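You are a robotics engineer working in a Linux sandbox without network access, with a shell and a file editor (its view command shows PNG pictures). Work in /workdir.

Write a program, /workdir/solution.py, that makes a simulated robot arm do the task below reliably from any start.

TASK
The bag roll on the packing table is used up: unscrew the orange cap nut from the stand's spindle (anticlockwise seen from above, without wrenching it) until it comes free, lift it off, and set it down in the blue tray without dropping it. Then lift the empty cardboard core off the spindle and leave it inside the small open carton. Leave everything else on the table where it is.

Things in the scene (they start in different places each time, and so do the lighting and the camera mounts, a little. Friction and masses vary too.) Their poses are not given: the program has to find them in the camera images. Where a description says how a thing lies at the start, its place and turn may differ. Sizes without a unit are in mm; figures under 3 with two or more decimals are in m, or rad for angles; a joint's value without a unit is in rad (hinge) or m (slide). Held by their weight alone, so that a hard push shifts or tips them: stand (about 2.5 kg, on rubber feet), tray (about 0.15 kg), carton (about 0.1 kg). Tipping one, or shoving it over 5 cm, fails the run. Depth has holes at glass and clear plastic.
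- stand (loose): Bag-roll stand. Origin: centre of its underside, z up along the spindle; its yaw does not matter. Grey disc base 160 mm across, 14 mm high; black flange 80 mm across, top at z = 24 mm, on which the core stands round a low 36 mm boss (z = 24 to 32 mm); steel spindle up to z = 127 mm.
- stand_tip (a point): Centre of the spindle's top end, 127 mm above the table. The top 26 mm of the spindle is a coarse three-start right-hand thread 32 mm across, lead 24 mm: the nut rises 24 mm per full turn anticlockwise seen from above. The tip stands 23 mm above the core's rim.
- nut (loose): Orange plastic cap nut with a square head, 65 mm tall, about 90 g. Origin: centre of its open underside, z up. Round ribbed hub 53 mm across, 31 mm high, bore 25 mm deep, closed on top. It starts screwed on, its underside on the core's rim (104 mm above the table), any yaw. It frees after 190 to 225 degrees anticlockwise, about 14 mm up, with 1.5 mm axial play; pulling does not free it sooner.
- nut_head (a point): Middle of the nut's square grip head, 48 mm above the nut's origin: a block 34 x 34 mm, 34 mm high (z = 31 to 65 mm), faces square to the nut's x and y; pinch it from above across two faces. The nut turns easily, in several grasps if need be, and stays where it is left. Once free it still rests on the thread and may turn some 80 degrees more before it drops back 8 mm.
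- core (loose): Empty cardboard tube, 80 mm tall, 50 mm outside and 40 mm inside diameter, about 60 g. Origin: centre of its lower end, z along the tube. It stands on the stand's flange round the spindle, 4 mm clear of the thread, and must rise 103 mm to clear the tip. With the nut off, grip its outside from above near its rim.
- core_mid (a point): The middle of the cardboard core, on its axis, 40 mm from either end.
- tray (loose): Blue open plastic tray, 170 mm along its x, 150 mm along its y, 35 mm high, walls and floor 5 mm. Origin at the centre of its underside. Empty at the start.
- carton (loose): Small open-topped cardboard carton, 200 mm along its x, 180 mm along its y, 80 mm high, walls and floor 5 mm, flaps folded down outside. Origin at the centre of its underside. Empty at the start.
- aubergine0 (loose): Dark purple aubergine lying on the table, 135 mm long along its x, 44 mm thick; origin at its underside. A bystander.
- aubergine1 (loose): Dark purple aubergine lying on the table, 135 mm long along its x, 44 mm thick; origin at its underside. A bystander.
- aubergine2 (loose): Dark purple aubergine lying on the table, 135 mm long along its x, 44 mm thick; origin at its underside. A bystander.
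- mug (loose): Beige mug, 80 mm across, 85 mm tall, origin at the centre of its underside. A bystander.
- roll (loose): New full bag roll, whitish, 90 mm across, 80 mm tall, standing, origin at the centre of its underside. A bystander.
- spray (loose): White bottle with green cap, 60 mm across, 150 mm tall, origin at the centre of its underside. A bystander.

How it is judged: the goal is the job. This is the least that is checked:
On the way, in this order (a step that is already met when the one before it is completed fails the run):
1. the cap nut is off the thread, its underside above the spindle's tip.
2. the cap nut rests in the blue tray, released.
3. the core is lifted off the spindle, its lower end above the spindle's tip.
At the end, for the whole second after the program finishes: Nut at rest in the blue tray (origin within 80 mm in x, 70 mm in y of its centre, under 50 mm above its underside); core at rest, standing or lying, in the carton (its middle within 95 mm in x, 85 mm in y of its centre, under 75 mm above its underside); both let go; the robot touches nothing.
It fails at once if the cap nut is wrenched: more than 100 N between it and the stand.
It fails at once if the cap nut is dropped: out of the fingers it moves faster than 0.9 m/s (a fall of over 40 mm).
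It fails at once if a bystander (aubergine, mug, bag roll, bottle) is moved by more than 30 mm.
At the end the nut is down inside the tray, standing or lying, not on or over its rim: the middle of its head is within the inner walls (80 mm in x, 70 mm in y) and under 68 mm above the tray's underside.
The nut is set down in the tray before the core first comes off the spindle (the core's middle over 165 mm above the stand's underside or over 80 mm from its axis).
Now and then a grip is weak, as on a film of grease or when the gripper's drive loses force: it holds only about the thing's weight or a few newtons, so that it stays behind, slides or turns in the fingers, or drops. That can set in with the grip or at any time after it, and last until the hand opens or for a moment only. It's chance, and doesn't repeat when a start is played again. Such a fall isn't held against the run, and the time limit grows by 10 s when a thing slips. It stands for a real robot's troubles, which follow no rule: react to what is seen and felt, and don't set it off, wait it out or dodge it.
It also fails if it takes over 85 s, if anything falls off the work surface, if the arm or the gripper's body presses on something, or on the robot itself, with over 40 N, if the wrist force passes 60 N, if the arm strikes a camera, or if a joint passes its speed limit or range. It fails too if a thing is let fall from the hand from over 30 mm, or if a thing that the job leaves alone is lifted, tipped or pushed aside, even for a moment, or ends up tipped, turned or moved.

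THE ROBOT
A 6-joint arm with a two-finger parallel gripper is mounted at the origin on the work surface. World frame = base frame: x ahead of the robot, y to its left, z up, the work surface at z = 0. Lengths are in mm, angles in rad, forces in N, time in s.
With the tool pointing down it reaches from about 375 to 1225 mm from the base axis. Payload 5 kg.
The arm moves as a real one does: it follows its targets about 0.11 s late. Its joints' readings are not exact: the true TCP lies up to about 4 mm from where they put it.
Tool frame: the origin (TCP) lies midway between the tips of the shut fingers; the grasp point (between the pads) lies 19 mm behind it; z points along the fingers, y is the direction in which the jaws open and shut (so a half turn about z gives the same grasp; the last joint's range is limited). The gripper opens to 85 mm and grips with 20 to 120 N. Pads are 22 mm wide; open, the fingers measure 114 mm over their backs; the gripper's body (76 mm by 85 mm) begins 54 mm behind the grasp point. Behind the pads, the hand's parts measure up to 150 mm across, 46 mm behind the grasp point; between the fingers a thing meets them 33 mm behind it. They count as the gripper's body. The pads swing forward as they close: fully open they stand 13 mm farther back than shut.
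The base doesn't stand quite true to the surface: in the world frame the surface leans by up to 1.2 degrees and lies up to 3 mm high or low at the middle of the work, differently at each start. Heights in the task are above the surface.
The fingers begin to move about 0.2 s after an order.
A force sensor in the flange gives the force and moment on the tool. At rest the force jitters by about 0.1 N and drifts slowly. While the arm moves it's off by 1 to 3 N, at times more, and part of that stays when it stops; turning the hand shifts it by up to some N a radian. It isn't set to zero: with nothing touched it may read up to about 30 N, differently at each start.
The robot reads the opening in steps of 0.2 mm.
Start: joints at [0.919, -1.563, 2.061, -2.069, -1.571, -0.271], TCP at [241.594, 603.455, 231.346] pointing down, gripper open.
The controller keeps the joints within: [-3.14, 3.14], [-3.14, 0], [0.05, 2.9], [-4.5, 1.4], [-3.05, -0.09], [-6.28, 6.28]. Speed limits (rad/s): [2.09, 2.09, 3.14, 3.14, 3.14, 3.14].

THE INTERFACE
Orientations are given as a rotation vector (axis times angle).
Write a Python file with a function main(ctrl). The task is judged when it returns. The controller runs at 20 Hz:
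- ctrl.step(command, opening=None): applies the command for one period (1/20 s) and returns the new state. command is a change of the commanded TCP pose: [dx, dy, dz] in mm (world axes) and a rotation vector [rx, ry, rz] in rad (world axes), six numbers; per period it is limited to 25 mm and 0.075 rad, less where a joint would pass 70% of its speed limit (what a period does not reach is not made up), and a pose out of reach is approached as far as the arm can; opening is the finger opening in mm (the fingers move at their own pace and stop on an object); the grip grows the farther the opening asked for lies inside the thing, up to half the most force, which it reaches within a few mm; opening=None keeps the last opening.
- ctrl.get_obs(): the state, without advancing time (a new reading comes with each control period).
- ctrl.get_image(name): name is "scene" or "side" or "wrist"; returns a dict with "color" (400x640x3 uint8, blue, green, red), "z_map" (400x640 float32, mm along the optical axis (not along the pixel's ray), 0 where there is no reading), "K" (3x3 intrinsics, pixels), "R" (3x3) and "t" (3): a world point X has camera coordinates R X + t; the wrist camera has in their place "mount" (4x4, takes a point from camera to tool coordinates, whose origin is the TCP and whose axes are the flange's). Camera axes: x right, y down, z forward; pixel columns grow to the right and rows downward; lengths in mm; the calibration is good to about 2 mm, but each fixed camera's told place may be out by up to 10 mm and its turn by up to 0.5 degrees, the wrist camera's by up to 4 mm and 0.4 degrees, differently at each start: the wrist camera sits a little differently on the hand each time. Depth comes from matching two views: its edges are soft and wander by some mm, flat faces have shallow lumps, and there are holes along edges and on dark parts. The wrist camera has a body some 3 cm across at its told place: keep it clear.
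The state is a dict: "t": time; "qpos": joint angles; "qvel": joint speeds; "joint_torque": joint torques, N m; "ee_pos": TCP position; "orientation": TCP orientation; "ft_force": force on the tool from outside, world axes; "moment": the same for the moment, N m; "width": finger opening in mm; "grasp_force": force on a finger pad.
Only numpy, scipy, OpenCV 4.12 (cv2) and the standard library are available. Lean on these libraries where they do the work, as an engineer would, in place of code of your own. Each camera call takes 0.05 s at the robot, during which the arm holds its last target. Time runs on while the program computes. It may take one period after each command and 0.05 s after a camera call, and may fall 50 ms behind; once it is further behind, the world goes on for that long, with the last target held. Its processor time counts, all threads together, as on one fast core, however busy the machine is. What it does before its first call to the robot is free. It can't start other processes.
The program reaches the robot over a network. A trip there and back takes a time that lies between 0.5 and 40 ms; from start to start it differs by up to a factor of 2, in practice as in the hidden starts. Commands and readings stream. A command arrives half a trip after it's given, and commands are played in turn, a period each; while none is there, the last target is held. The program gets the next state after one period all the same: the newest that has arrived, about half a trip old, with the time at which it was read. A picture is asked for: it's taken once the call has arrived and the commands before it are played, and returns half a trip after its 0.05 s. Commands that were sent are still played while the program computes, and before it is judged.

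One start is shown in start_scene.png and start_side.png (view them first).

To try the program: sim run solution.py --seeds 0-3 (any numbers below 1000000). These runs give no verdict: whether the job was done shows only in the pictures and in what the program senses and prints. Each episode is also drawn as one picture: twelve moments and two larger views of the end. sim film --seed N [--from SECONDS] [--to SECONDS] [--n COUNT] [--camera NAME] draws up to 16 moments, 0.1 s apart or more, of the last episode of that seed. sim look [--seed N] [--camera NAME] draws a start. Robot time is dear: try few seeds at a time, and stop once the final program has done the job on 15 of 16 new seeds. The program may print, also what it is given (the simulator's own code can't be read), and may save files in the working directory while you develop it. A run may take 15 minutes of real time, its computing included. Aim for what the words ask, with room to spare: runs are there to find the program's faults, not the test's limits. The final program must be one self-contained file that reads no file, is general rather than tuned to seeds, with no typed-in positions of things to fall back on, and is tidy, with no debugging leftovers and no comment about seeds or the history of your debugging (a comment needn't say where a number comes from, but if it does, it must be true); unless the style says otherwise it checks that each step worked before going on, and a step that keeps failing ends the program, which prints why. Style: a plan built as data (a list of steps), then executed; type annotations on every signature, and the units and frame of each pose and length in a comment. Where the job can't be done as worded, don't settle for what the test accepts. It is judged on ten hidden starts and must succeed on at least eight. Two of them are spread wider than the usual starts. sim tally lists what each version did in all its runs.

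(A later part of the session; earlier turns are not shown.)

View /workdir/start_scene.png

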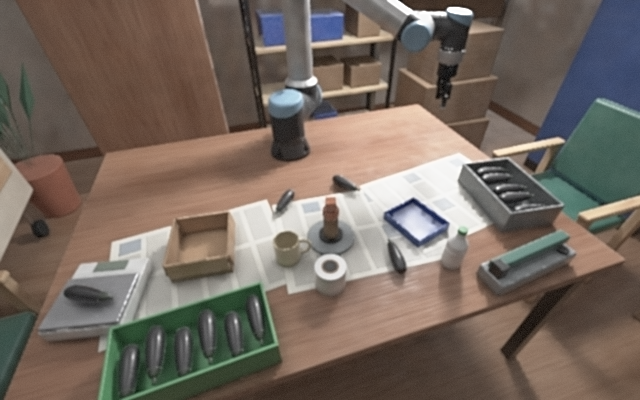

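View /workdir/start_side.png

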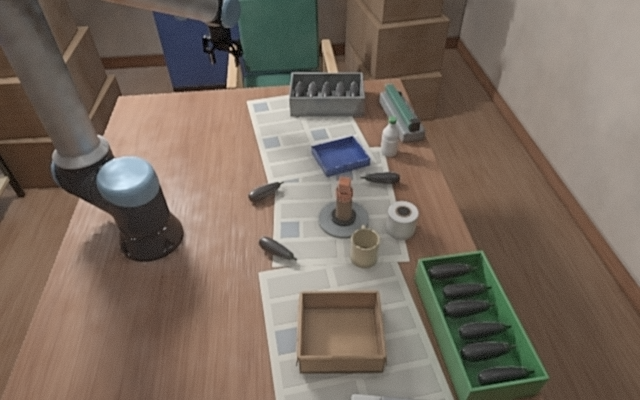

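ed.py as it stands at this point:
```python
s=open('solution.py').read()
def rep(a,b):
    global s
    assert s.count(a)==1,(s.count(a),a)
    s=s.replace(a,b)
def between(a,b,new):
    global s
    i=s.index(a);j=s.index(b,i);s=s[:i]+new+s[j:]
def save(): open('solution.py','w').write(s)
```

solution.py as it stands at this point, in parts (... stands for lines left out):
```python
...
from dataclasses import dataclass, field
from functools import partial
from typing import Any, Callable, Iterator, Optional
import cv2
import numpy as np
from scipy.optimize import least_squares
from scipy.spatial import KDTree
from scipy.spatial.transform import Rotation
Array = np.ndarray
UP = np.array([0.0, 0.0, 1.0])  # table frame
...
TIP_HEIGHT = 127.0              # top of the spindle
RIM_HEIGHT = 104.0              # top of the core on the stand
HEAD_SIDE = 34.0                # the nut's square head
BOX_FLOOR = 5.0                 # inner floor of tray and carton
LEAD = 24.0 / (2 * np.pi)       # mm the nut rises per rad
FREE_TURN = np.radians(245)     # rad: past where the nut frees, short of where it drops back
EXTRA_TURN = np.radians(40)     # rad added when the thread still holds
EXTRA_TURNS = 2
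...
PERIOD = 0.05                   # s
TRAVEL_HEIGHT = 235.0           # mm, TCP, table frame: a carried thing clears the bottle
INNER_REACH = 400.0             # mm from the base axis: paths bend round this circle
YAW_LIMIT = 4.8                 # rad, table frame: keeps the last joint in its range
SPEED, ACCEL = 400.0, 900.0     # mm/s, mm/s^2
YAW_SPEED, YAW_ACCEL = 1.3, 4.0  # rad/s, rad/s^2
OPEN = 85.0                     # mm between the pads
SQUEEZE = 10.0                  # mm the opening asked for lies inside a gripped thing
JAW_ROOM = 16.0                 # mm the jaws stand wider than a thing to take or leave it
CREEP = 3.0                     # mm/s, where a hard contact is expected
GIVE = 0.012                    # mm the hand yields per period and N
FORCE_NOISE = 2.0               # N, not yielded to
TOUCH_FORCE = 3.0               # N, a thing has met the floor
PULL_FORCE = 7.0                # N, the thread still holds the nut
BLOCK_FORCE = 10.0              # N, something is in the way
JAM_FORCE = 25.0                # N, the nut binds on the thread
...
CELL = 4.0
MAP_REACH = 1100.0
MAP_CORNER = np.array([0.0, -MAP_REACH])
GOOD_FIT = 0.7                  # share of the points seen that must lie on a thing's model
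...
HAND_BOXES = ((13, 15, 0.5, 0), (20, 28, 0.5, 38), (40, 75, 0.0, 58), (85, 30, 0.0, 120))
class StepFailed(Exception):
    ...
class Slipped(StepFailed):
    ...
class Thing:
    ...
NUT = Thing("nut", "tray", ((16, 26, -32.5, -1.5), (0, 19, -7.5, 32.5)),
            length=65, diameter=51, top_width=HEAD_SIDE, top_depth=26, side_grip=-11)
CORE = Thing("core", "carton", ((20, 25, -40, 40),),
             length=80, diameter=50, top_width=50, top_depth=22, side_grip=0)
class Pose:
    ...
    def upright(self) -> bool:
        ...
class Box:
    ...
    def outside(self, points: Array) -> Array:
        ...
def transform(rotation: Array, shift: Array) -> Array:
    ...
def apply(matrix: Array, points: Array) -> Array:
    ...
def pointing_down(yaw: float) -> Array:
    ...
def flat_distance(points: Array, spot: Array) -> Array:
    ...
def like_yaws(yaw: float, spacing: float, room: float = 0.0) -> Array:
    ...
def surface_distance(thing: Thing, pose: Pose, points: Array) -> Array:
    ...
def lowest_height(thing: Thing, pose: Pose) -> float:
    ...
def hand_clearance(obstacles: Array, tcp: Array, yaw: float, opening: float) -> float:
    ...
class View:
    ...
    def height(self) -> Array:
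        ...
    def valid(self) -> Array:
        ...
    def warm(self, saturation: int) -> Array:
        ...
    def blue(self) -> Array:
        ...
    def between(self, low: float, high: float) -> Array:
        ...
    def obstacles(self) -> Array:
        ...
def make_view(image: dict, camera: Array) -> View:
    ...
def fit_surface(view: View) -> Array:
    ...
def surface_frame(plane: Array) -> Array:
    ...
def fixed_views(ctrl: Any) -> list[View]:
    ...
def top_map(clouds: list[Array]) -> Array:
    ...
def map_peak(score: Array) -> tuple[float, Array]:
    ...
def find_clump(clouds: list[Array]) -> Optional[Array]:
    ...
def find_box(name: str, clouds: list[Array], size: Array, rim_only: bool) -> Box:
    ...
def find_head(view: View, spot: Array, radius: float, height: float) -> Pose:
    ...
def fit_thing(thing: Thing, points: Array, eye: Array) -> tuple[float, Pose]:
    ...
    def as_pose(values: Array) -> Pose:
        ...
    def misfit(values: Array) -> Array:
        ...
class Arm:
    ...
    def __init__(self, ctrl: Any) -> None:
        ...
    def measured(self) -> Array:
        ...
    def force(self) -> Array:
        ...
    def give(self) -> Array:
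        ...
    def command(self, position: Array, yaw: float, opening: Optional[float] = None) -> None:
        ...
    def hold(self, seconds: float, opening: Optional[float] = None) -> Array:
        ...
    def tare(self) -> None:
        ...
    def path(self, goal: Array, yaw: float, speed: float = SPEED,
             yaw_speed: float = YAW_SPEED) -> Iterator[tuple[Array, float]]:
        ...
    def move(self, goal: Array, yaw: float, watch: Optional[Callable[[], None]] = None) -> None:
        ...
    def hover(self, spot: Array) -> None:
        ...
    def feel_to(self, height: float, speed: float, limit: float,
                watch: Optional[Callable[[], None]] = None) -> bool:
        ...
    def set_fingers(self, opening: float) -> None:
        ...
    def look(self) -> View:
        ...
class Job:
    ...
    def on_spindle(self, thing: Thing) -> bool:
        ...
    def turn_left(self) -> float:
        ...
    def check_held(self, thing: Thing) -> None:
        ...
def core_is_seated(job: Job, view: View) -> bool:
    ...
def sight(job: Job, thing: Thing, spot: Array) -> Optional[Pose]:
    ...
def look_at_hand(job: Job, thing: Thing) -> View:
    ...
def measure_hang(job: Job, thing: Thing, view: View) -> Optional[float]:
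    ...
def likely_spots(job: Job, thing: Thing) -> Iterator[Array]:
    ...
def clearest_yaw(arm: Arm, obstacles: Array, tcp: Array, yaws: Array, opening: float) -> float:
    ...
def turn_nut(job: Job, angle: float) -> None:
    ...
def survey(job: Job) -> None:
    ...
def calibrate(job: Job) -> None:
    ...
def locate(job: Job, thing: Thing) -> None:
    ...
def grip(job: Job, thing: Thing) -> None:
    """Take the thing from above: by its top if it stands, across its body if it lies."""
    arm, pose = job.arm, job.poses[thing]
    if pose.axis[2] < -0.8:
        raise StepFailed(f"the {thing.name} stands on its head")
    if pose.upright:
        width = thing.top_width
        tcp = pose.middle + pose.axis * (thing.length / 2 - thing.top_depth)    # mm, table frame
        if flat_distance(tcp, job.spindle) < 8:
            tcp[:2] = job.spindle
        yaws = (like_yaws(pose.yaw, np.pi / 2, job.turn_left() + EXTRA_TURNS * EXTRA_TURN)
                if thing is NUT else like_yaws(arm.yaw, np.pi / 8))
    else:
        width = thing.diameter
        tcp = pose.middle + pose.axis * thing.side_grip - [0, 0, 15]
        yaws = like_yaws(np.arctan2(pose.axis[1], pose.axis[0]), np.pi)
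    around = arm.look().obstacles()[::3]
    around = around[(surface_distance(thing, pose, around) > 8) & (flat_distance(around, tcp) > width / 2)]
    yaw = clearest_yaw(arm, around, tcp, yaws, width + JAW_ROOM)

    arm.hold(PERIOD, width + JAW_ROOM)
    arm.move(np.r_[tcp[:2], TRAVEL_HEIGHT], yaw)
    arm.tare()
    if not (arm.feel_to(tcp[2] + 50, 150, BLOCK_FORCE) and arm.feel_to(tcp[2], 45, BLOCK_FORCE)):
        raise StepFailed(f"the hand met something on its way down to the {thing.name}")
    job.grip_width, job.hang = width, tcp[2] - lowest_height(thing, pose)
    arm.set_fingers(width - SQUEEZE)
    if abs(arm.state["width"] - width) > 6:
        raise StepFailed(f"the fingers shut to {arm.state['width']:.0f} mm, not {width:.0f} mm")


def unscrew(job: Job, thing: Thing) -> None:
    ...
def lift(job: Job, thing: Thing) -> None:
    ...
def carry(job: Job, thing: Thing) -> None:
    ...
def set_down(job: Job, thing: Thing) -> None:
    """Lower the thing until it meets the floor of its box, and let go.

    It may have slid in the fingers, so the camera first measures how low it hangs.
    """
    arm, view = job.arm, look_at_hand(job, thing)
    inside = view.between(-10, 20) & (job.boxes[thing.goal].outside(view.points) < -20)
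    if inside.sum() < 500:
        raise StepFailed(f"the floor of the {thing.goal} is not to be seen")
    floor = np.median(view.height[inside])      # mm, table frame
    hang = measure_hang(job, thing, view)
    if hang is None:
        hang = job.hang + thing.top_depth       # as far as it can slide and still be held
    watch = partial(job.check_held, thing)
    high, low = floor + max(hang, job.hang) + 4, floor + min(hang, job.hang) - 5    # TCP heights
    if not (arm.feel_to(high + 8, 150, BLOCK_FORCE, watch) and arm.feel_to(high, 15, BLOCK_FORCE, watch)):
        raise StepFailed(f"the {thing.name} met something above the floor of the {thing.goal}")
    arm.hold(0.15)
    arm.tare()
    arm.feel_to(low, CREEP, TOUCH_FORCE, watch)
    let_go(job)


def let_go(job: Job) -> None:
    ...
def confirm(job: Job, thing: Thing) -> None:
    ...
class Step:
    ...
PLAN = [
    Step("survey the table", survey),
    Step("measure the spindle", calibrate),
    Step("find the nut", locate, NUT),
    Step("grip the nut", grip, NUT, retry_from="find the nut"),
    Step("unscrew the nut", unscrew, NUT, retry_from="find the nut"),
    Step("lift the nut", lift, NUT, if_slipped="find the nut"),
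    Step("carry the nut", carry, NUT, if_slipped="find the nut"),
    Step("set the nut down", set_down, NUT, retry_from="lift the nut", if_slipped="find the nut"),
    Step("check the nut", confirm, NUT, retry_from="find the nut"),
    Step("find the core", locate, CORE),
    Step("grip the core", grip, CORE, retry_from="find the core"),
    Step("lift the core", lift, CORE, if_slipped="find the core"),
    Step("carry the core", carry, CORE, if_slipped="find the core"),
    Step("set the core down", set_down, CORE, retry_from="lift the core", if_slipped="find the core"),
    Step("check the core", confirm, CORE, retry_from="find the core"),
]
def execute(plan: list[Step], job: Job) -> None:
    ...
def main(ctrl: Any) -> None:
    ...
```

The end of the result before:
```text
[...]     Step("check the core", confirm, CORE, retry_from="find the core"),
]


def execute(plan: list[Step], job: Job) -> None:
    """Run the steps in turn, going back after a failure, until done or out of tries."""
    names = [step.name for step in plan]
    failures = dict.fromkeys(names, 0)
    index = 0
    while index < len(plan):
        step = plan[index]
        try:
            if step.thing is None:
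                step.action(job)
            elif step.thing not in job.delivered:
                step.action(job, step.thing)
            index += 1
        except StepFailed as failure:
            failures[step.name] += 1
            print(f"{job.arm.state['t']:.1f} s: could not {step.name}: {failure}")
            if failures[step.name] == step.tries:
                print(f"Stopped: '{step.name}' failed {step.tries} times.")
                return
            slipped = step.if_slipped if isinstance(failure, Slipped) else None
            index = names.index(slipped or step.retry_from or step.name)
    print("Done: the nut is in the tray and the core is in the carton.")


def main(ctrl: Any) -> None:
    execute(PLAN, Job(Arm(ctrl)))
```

```bash
cd /workdir; cat > e5.py <<'E'
from ed import *
rep('''    around = around[(surface_distance(thing, pose, around) > 8) & (flat_distance(around, tcp) > width / 2)]
    yaw = clearest_yaw(arm, around, tcp, yaws, width + JAW_ROOM)

    arm.hold(PERIOD, width + JAW_ROOM)''','''    own = (surface_distance(thing, pose, around) < 8) | (flat_distance(around, tcp) < opening / 2)
    yaw = clearest_yaw(arm, around[~own], tcp, yaws, opening)

    arm.hold(PERIOD, opening)''')
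rep("    around = arm.look()","    opening = width + JAW_ROOM\n    around = arm.look()")
rep('''    high, low = floor + max(hang, job.hang) + 4, floor + min(hang, job.hang) - 5    # TCP heights
    if not (arm.feel_to(high + 8, 150, BLOCK_FORCE, watch) and arm''','''    # The thing meets the floor with the TCP between these heights (mm, table frame).
    high, low = floor + max(hang, job.hang) + 4, floor + min(hang, job.hang) - 5
    if not (arm.feel_to(high + 8, 150, BLOCK_FORCE, watch)
            and arm''')
save()
E
python3 e5.py; sim run solution.py --seeds 100-107
```

```text
seed 100: ran (44.16 s, 1.43 s of it while the program computed)
  peaks (forces smoothed over 0.04 s; joint_speed as a share of its limit): {'wrist_N': 10.93, 'joint_speed': 0.48}
  printed:
    Done: the nut is in the tray and the core is in the carton.
seed 101: ran (41.95 s, 1.42 s of it while the program computed)
  peaks (forces smoothed over 0.04 s; joint_speed as a share of its limit): {'wrist_N': 14.95, 'joint_speed': 0.47}
  printed:
    Done: the nut is in the tray and the core is in the carton.
seed 102: ran (42.69 s, 1.43 s of it while the program computed)
  peaks (forces smoothed over 0.04 s; joint_speed as a share of its limit): {'wrist_N': 9.41, 'joint_speed': 0.41}
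  printed:
    Done: the nut is in the tray and the core is in the carton.
seed 103: ran (44.33 s, 1.58 s of it while the program computed)
  peaks (forces smoothed over 0.04 s; joint_speed as a share of its limit): {'wrist_N': 11.54, 'joint_speed': 0.49}
  printed:
    Done: the nut is in the tray and the core is in the carton.
seed 104: ran (42.04 s, 1.36 s of it while the program computed)
  peaks (forces smoothed over 0.04 s; joint_speed as a share of its limit): {'wrist_N': 10.47, 'joint_speed': 0.41}
  printed:
    Done: the nut is in the tray and the core is in the carton.
seed 105: ran (42.48 s, 1.45 s of it while the program computed)
  peaks (forces smoothed over 0.04 s; joint_speed as a share of its limit): {'wrist_N': 13.05, 'joint_speed': 0.42}
  printed:
    Done: the nut is in the tray and the core is in the carton.
seed 106: ran (43.69 s, 1.46 s of it while the program computed)
  peaks (forces smoothed over 0.04 s; joint_speed as a share of its limit): {'wrist_N': 13.45, 'joint_speed': 0.51}
  printed:
    Done: the nut is in the tray and the core is in the carton.
seed 107: ran (42.46 s, 1.43 s of it while the program computed)
  peaks (forces smoothed over 0.04 s; joint_speed as a share of its limit): {'wrist_N': 11.99, 'joint_speed': 0.41}
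  printed:
    Done: the nut is in the tray and the core is in the carton.
seed 100 drawn, picture: /workdir/pics/film_32_100.png
seed 101 drawn, picture: /workdir/pics/film_32_101.png
seed 102 drawn, picture: /workdir/pics/film_32_102.png
seed 103 drawn, picture: /workdir/pics/film_32_103.png
seed 104 drawn, picture: /workdir/pics/film_32_104.png
seed 105 drawn, picture: /workdir/pics/film_32_105.png
seed 106 drawn, picture: /workdir/pics/film_32_106.png
seed 107 drawn, picture: /workdir/pics/film_32_107.png
8 run
```

```bash
cd /workdir; sim run solution.py --seeds 108-115 | grep -v drawn; python3 - <<'E'
import cv2,glob,numpy as np
for n,rg in enumerate((range(100,108),range(108,116))):
    T=[]
    for s in rg:
        im=cv2.imread(glob.glob(f'pics/film_*_{s}.png')[0])
        t=np.hstack([np.vstack([im[:225,:300],im[450:675,900:]]),im[675:1125,600:]]).copy()
        cv2.putText(t,str(s),(820,30),0,1,(0,0,255),2);T.append(t)
    cv2.imwrite(f'pics/end{n}.png',np.vstack([np.hstack(T[i:i+2]) for i in range(0,8,2)]))
E
sim tally
```

View /workdir/pics/end0.png

View /workdir/pics/end1.png

```text
seed 108: ran (44.93 s, 1.43 s of it while the program computed)
  peaks (forces smoothed over 0.04 s; joint_speed as a share of its limit): {'wrist_N': 10.42, 'joint_speed': 0.53}
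  printed:
    Done: the nut is in the tray and the core is in the carton.
seed 109: ran (45.24 s, 1.31 s of it while the program computed)
  peaks (forces smoothed over 0.04 s; joint_speed as a share of its limit): {'wrist_N': 13.28, 'joint_speed': 0.5}
  printed:
    Done: the nut is in the tray and the core is in the carton.
seed 110: ran (41.73 s, 1.42 s of it while the program computed)
  peaks (forces smoothed over 0.04 s; joint_speed as a share of its limit): {'wrist_N': 11.19, 'joint_speed': 0.41}
  printed:
    Done: the nut is in the tray and the core is in the carton.
seed 111: ran (40.74 s, 1.32 s of it while the program computed)
  peaks (forces smoothed over 0.04 s; joint_speed as a share of its limit): {'wrist_N': 12.75, 'joint_speed': 0.41}
  printed:
    Done: the nut is in the tray and the core is in the carton.
seed 112: ran (44.06 s, 1.41 s of it while the program computed)
  peaks (forces smoothed over 0.04 s; joint_speed as a share of its limit): {'wrist_N': 9.61, 'joint_speed': 0.46}
  printed:
    Done: the nut is in the tray and the core is in the carton.
seed 113: ran (44.91 s, 1.48 s of it while the program computed)
  peaks (forces smoothed over 0.04 s; joint_speed as a share of its limit): {'wrist_N': 11.02, 'joint_speed': 0.43}
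  printed:
    Done: the nut is in the tray and the core is in the carton.
seed 114: ran (42.41 s, 1.42 s of it while the program computed)
  peaks (forces smoothed over 0.04 s; joint_speed as a share of its limit): {'wrist_N': 15.62, 'joint_speed': 0.41}
  printed:
    Done: the nut is in the tray and the core is in the carton.
seed 115: ran (40.57 s, 1.35 s of it while the program computed)
  peaks (forces smoothed over 0.04 s; joint_speed as a share of its limit): {'wrist_N': 11.77, 'joint_speed': 0.41}
  printed:
    Done: the nut is in the tray and the core is in the carton.
8 run
version 1, grab.py: 8 runs, on seeds 0-7; peak wrist force 0 N, highest fall 0 mm, largest shift of a thing to be left alone 0 mm
version 2, ex.py: 2 runs, on seeds 5-6; peak wrist force 1 N, highest fall 0 mm, largest shift of a thing to be left alone 0 mm
version 3, dev.py: 2 runs, on seeds 0-1; peak wrist force 38 N, highest fall 0 mm, largest shift of a thing to be left alone 0 mm
version 4, dev.py: 5 runs, on seeds 2-6; peak wrist force 13 N, highest fall 0 mm, largest shift of a thing to be left alone 0 mm
version 5, devf.py: 4 runs, on seeds 1-3,6; peak wrist force 13 N, highest fall 141 mm, largest shift of a thing to be left alone 0 mm
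version 6, devf.py: 3 runs, on seeds 0,4,7; peak wrist force 13 N, highest fall 144 mm, largest shift of a thing to be left alone 0 mm
version 7, solution.py as it stands: 16 runs, on seeds 100-115; peak wrist force 16 N, highest fall 0 mm, largest shift of a thing to be left alone 0 mm
```

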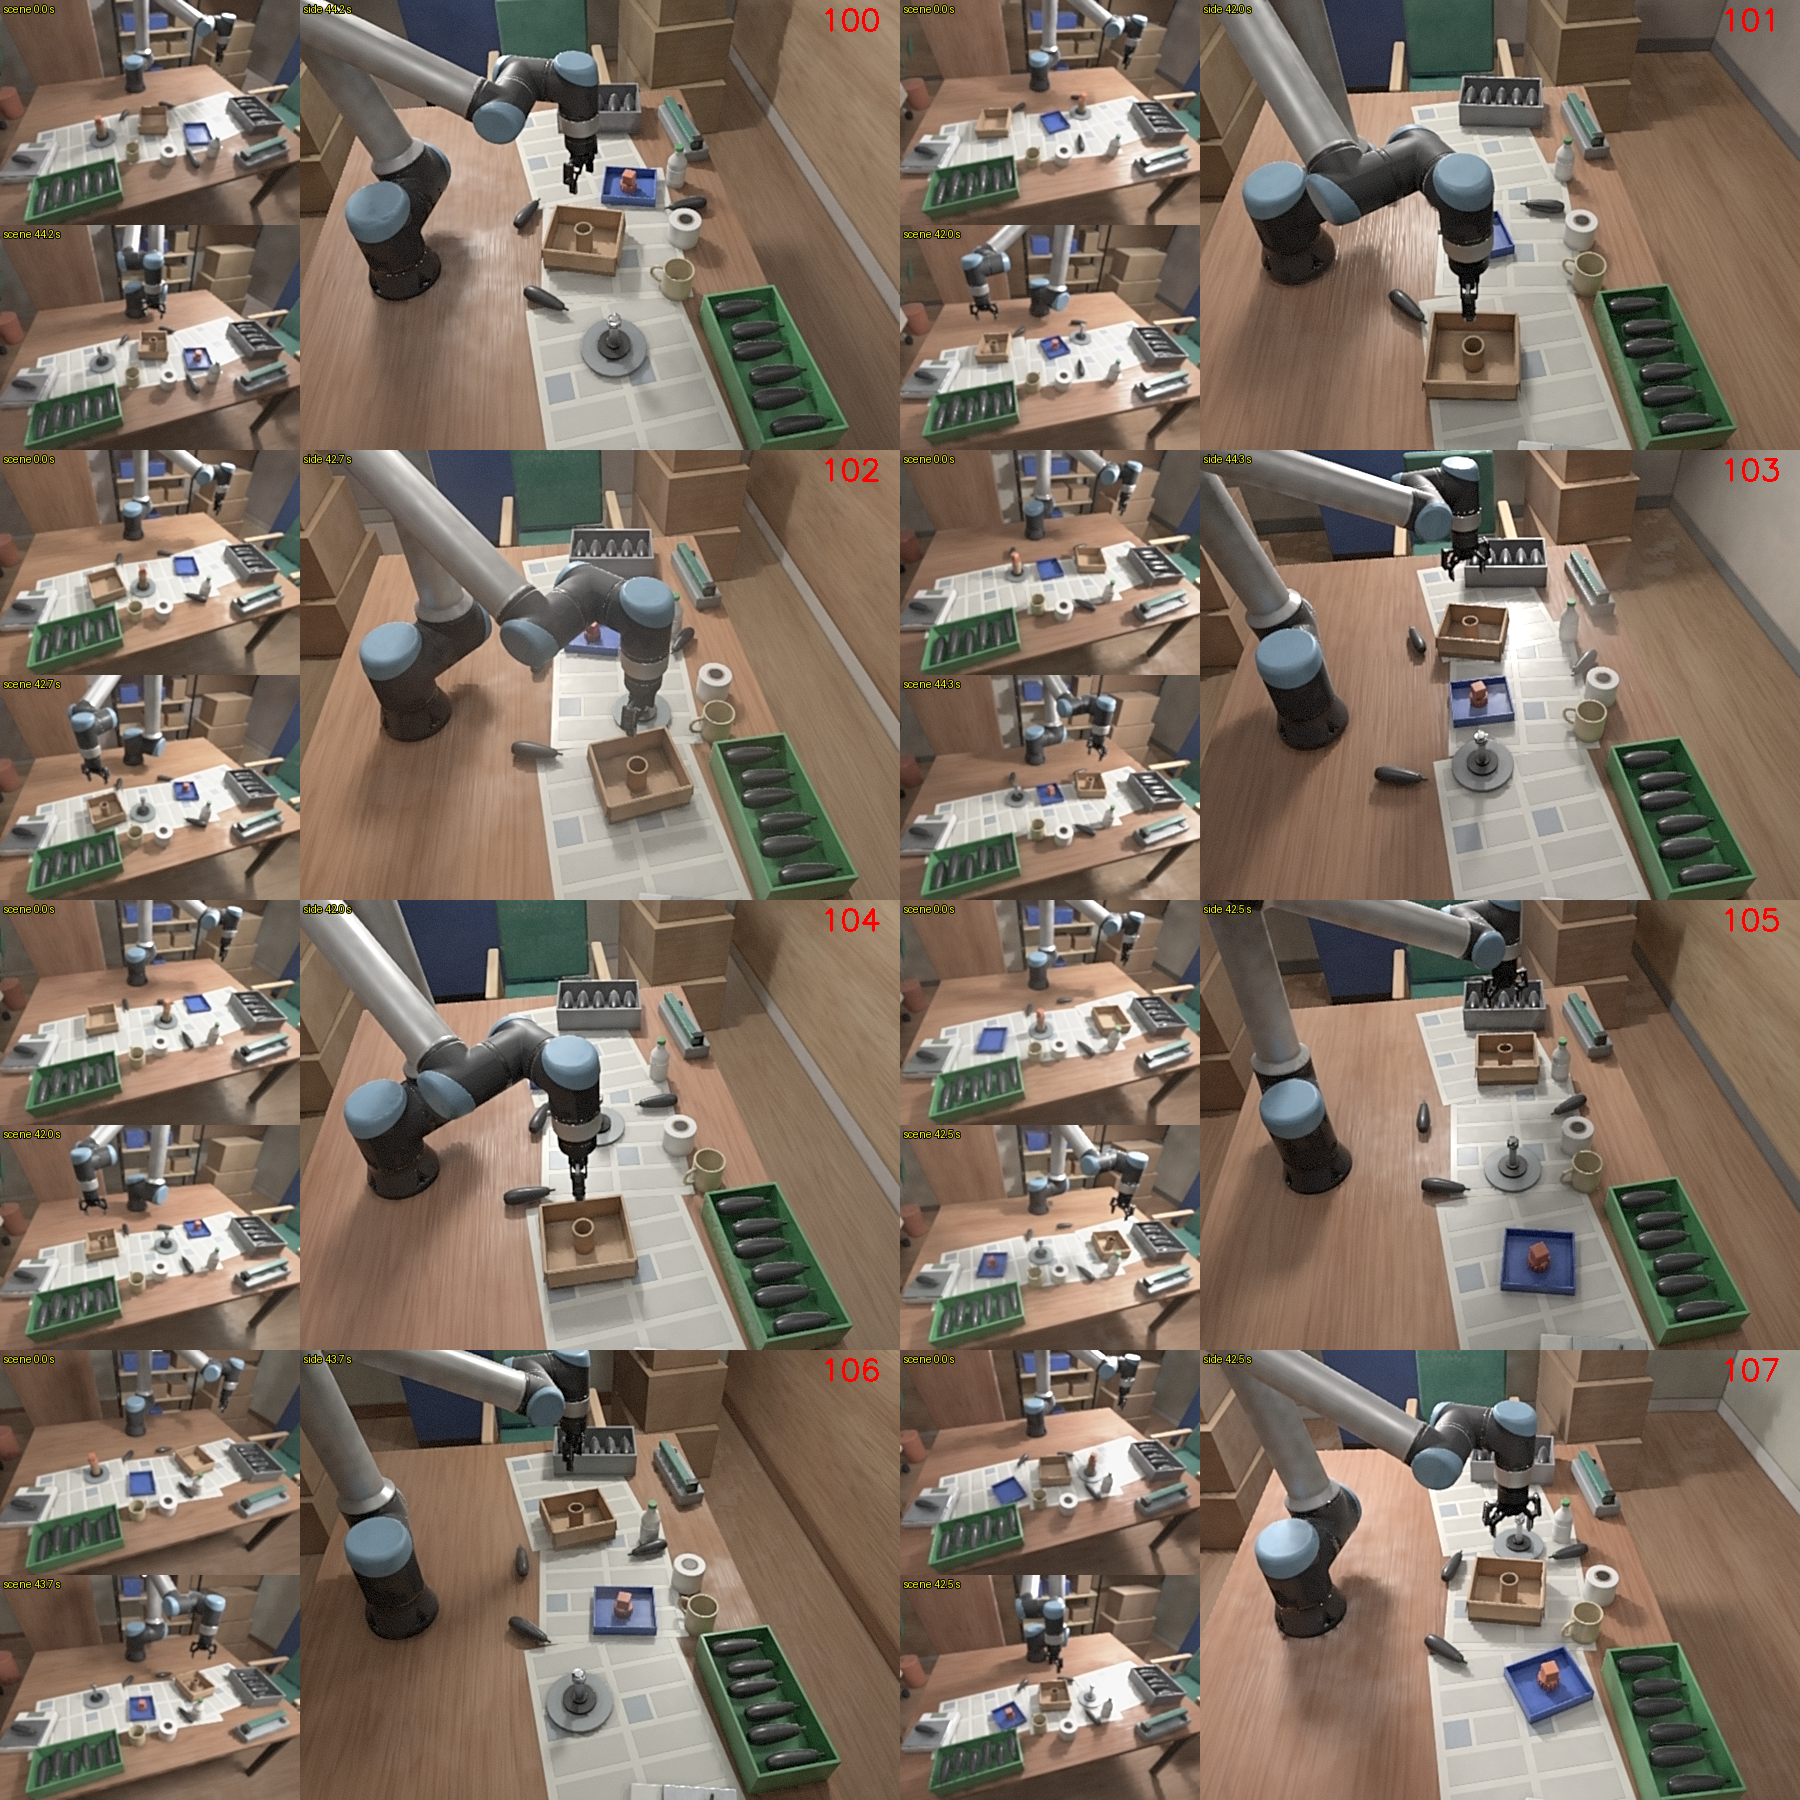

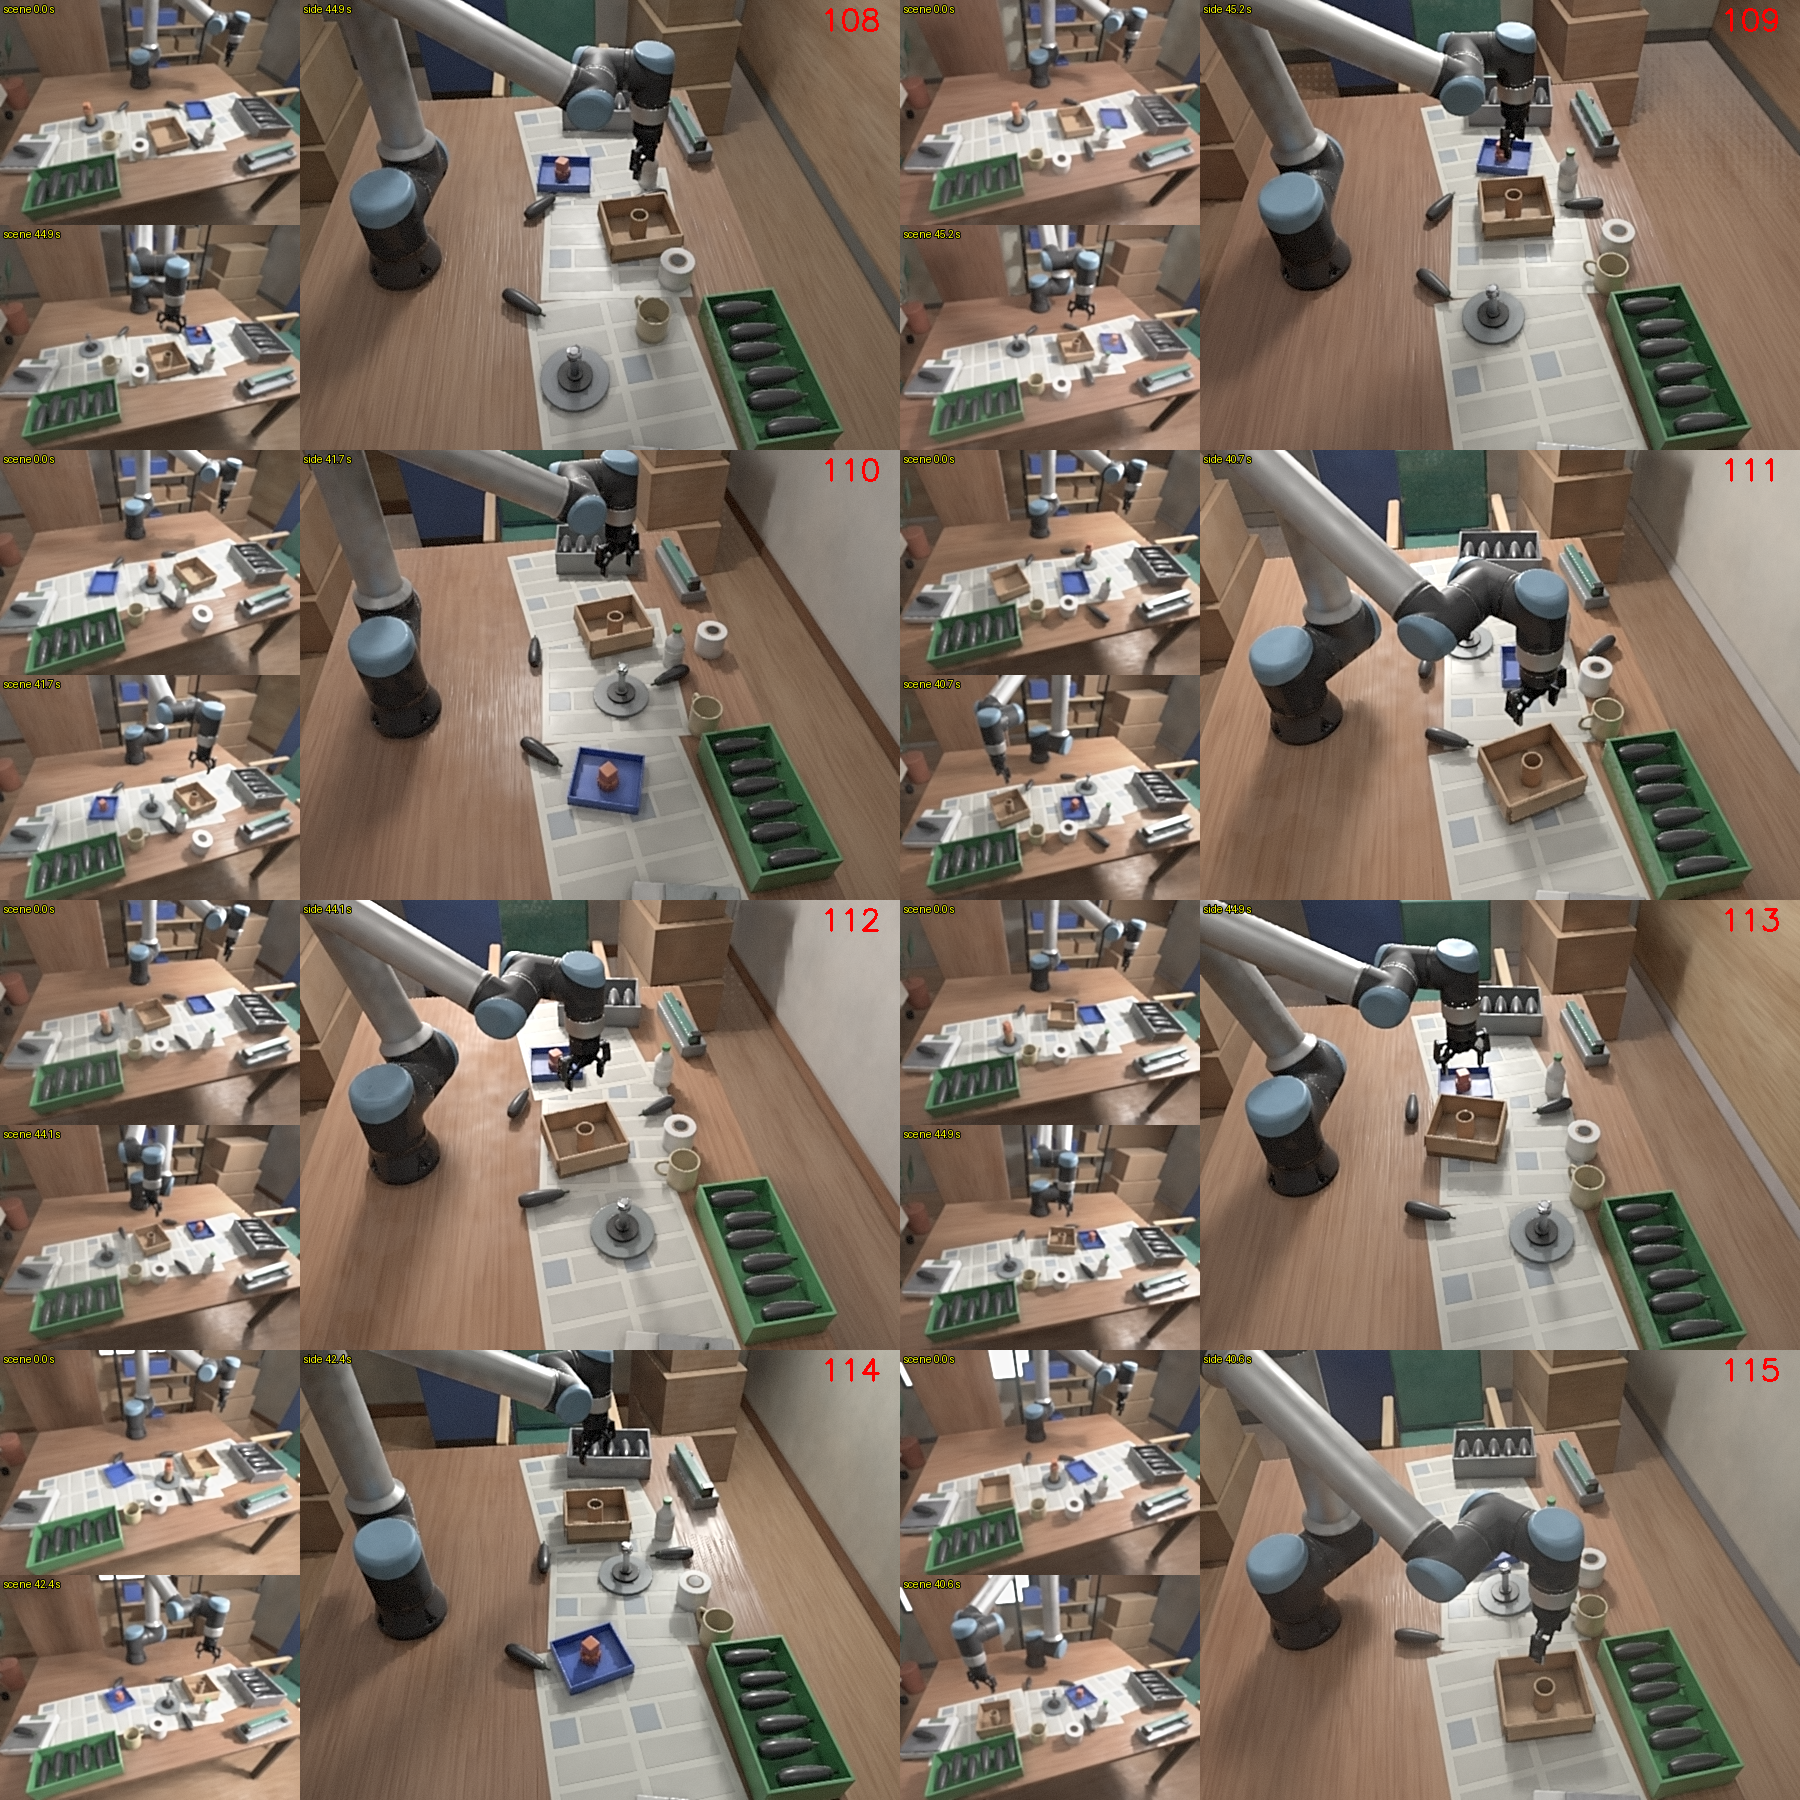

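```bash
cd /workdir; cat > v7.py <<'E'
from solution import *
import pickle
L,I=pickle.load(open('data/lying.pkl','rb'))
def V(e):
    n,name,im,o,T,s=e
    return make_view(im,np.linalg.inv(T)@transform(Rotation.from_rotvec(o['orientation']).as_matrix(),o['ee_pos'])@transform(np.eye(3),s)@im['mount'])
F=[e for e in I if e[0]!='wrist']
class A:
    def hover(s,x):print('hover',np.round(x))
    def look(s):return s.q.pop(0)
    def get_image(s,n):return F[s.k+(n=='side')][2]
a=A();a.ctrl=a;a.k=0;j=Job(a);survey(j)
blank=V(I[-1]);blank.depth=blank.depth*0
for a.k,a.q in((2,[blank]+[V(I[-1])]*3),(0,[blank]+[V(I[4])]*3),(0,[blank]*3)):
    j.last_spot[NUT]=np.array([600.,-300]);j.spindle=np.array([562.8,413.5])
    try: locate(j,NUT);print(j.poses[NUT])
    except StepFailed as e:print(e)
E
python3 v7.py; mkdir -p dev; mv $(ls *.py | grep -v '^solution.py$') data dev/; rm -rf __pycache__; ls; sim tally | tail -1
```

```text
hover [ 600. -300.]
hover [ 538. -114.]
hover [ 557. -114.]
Pose(middle=array([ 556.59539424, -114.3722715 ,   37.71113967]), axis=array([ 0.14216394,  0.64570595, -0.75023546]), yaw=0.0)
hover [ 600. -300.]
hover [563. 414.]
Pose(middle=array([562.34875488, 413.60272217, 135.16558099]), axis=array([0., 0., 1.]), yaw=np.float64(0.7825081633430953))
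hover [ 600. -300.]
hover [563. 414.]
the nut is not to be seen
dev
pics
solution.py
start_scene.png
start_side.png
version 7, solution.py as it stands: 16 runs, on seeds 100-115; peak wrist force 16 N, highest fall 0 mm, largest shift of a thing to be left alone 0 mm
```

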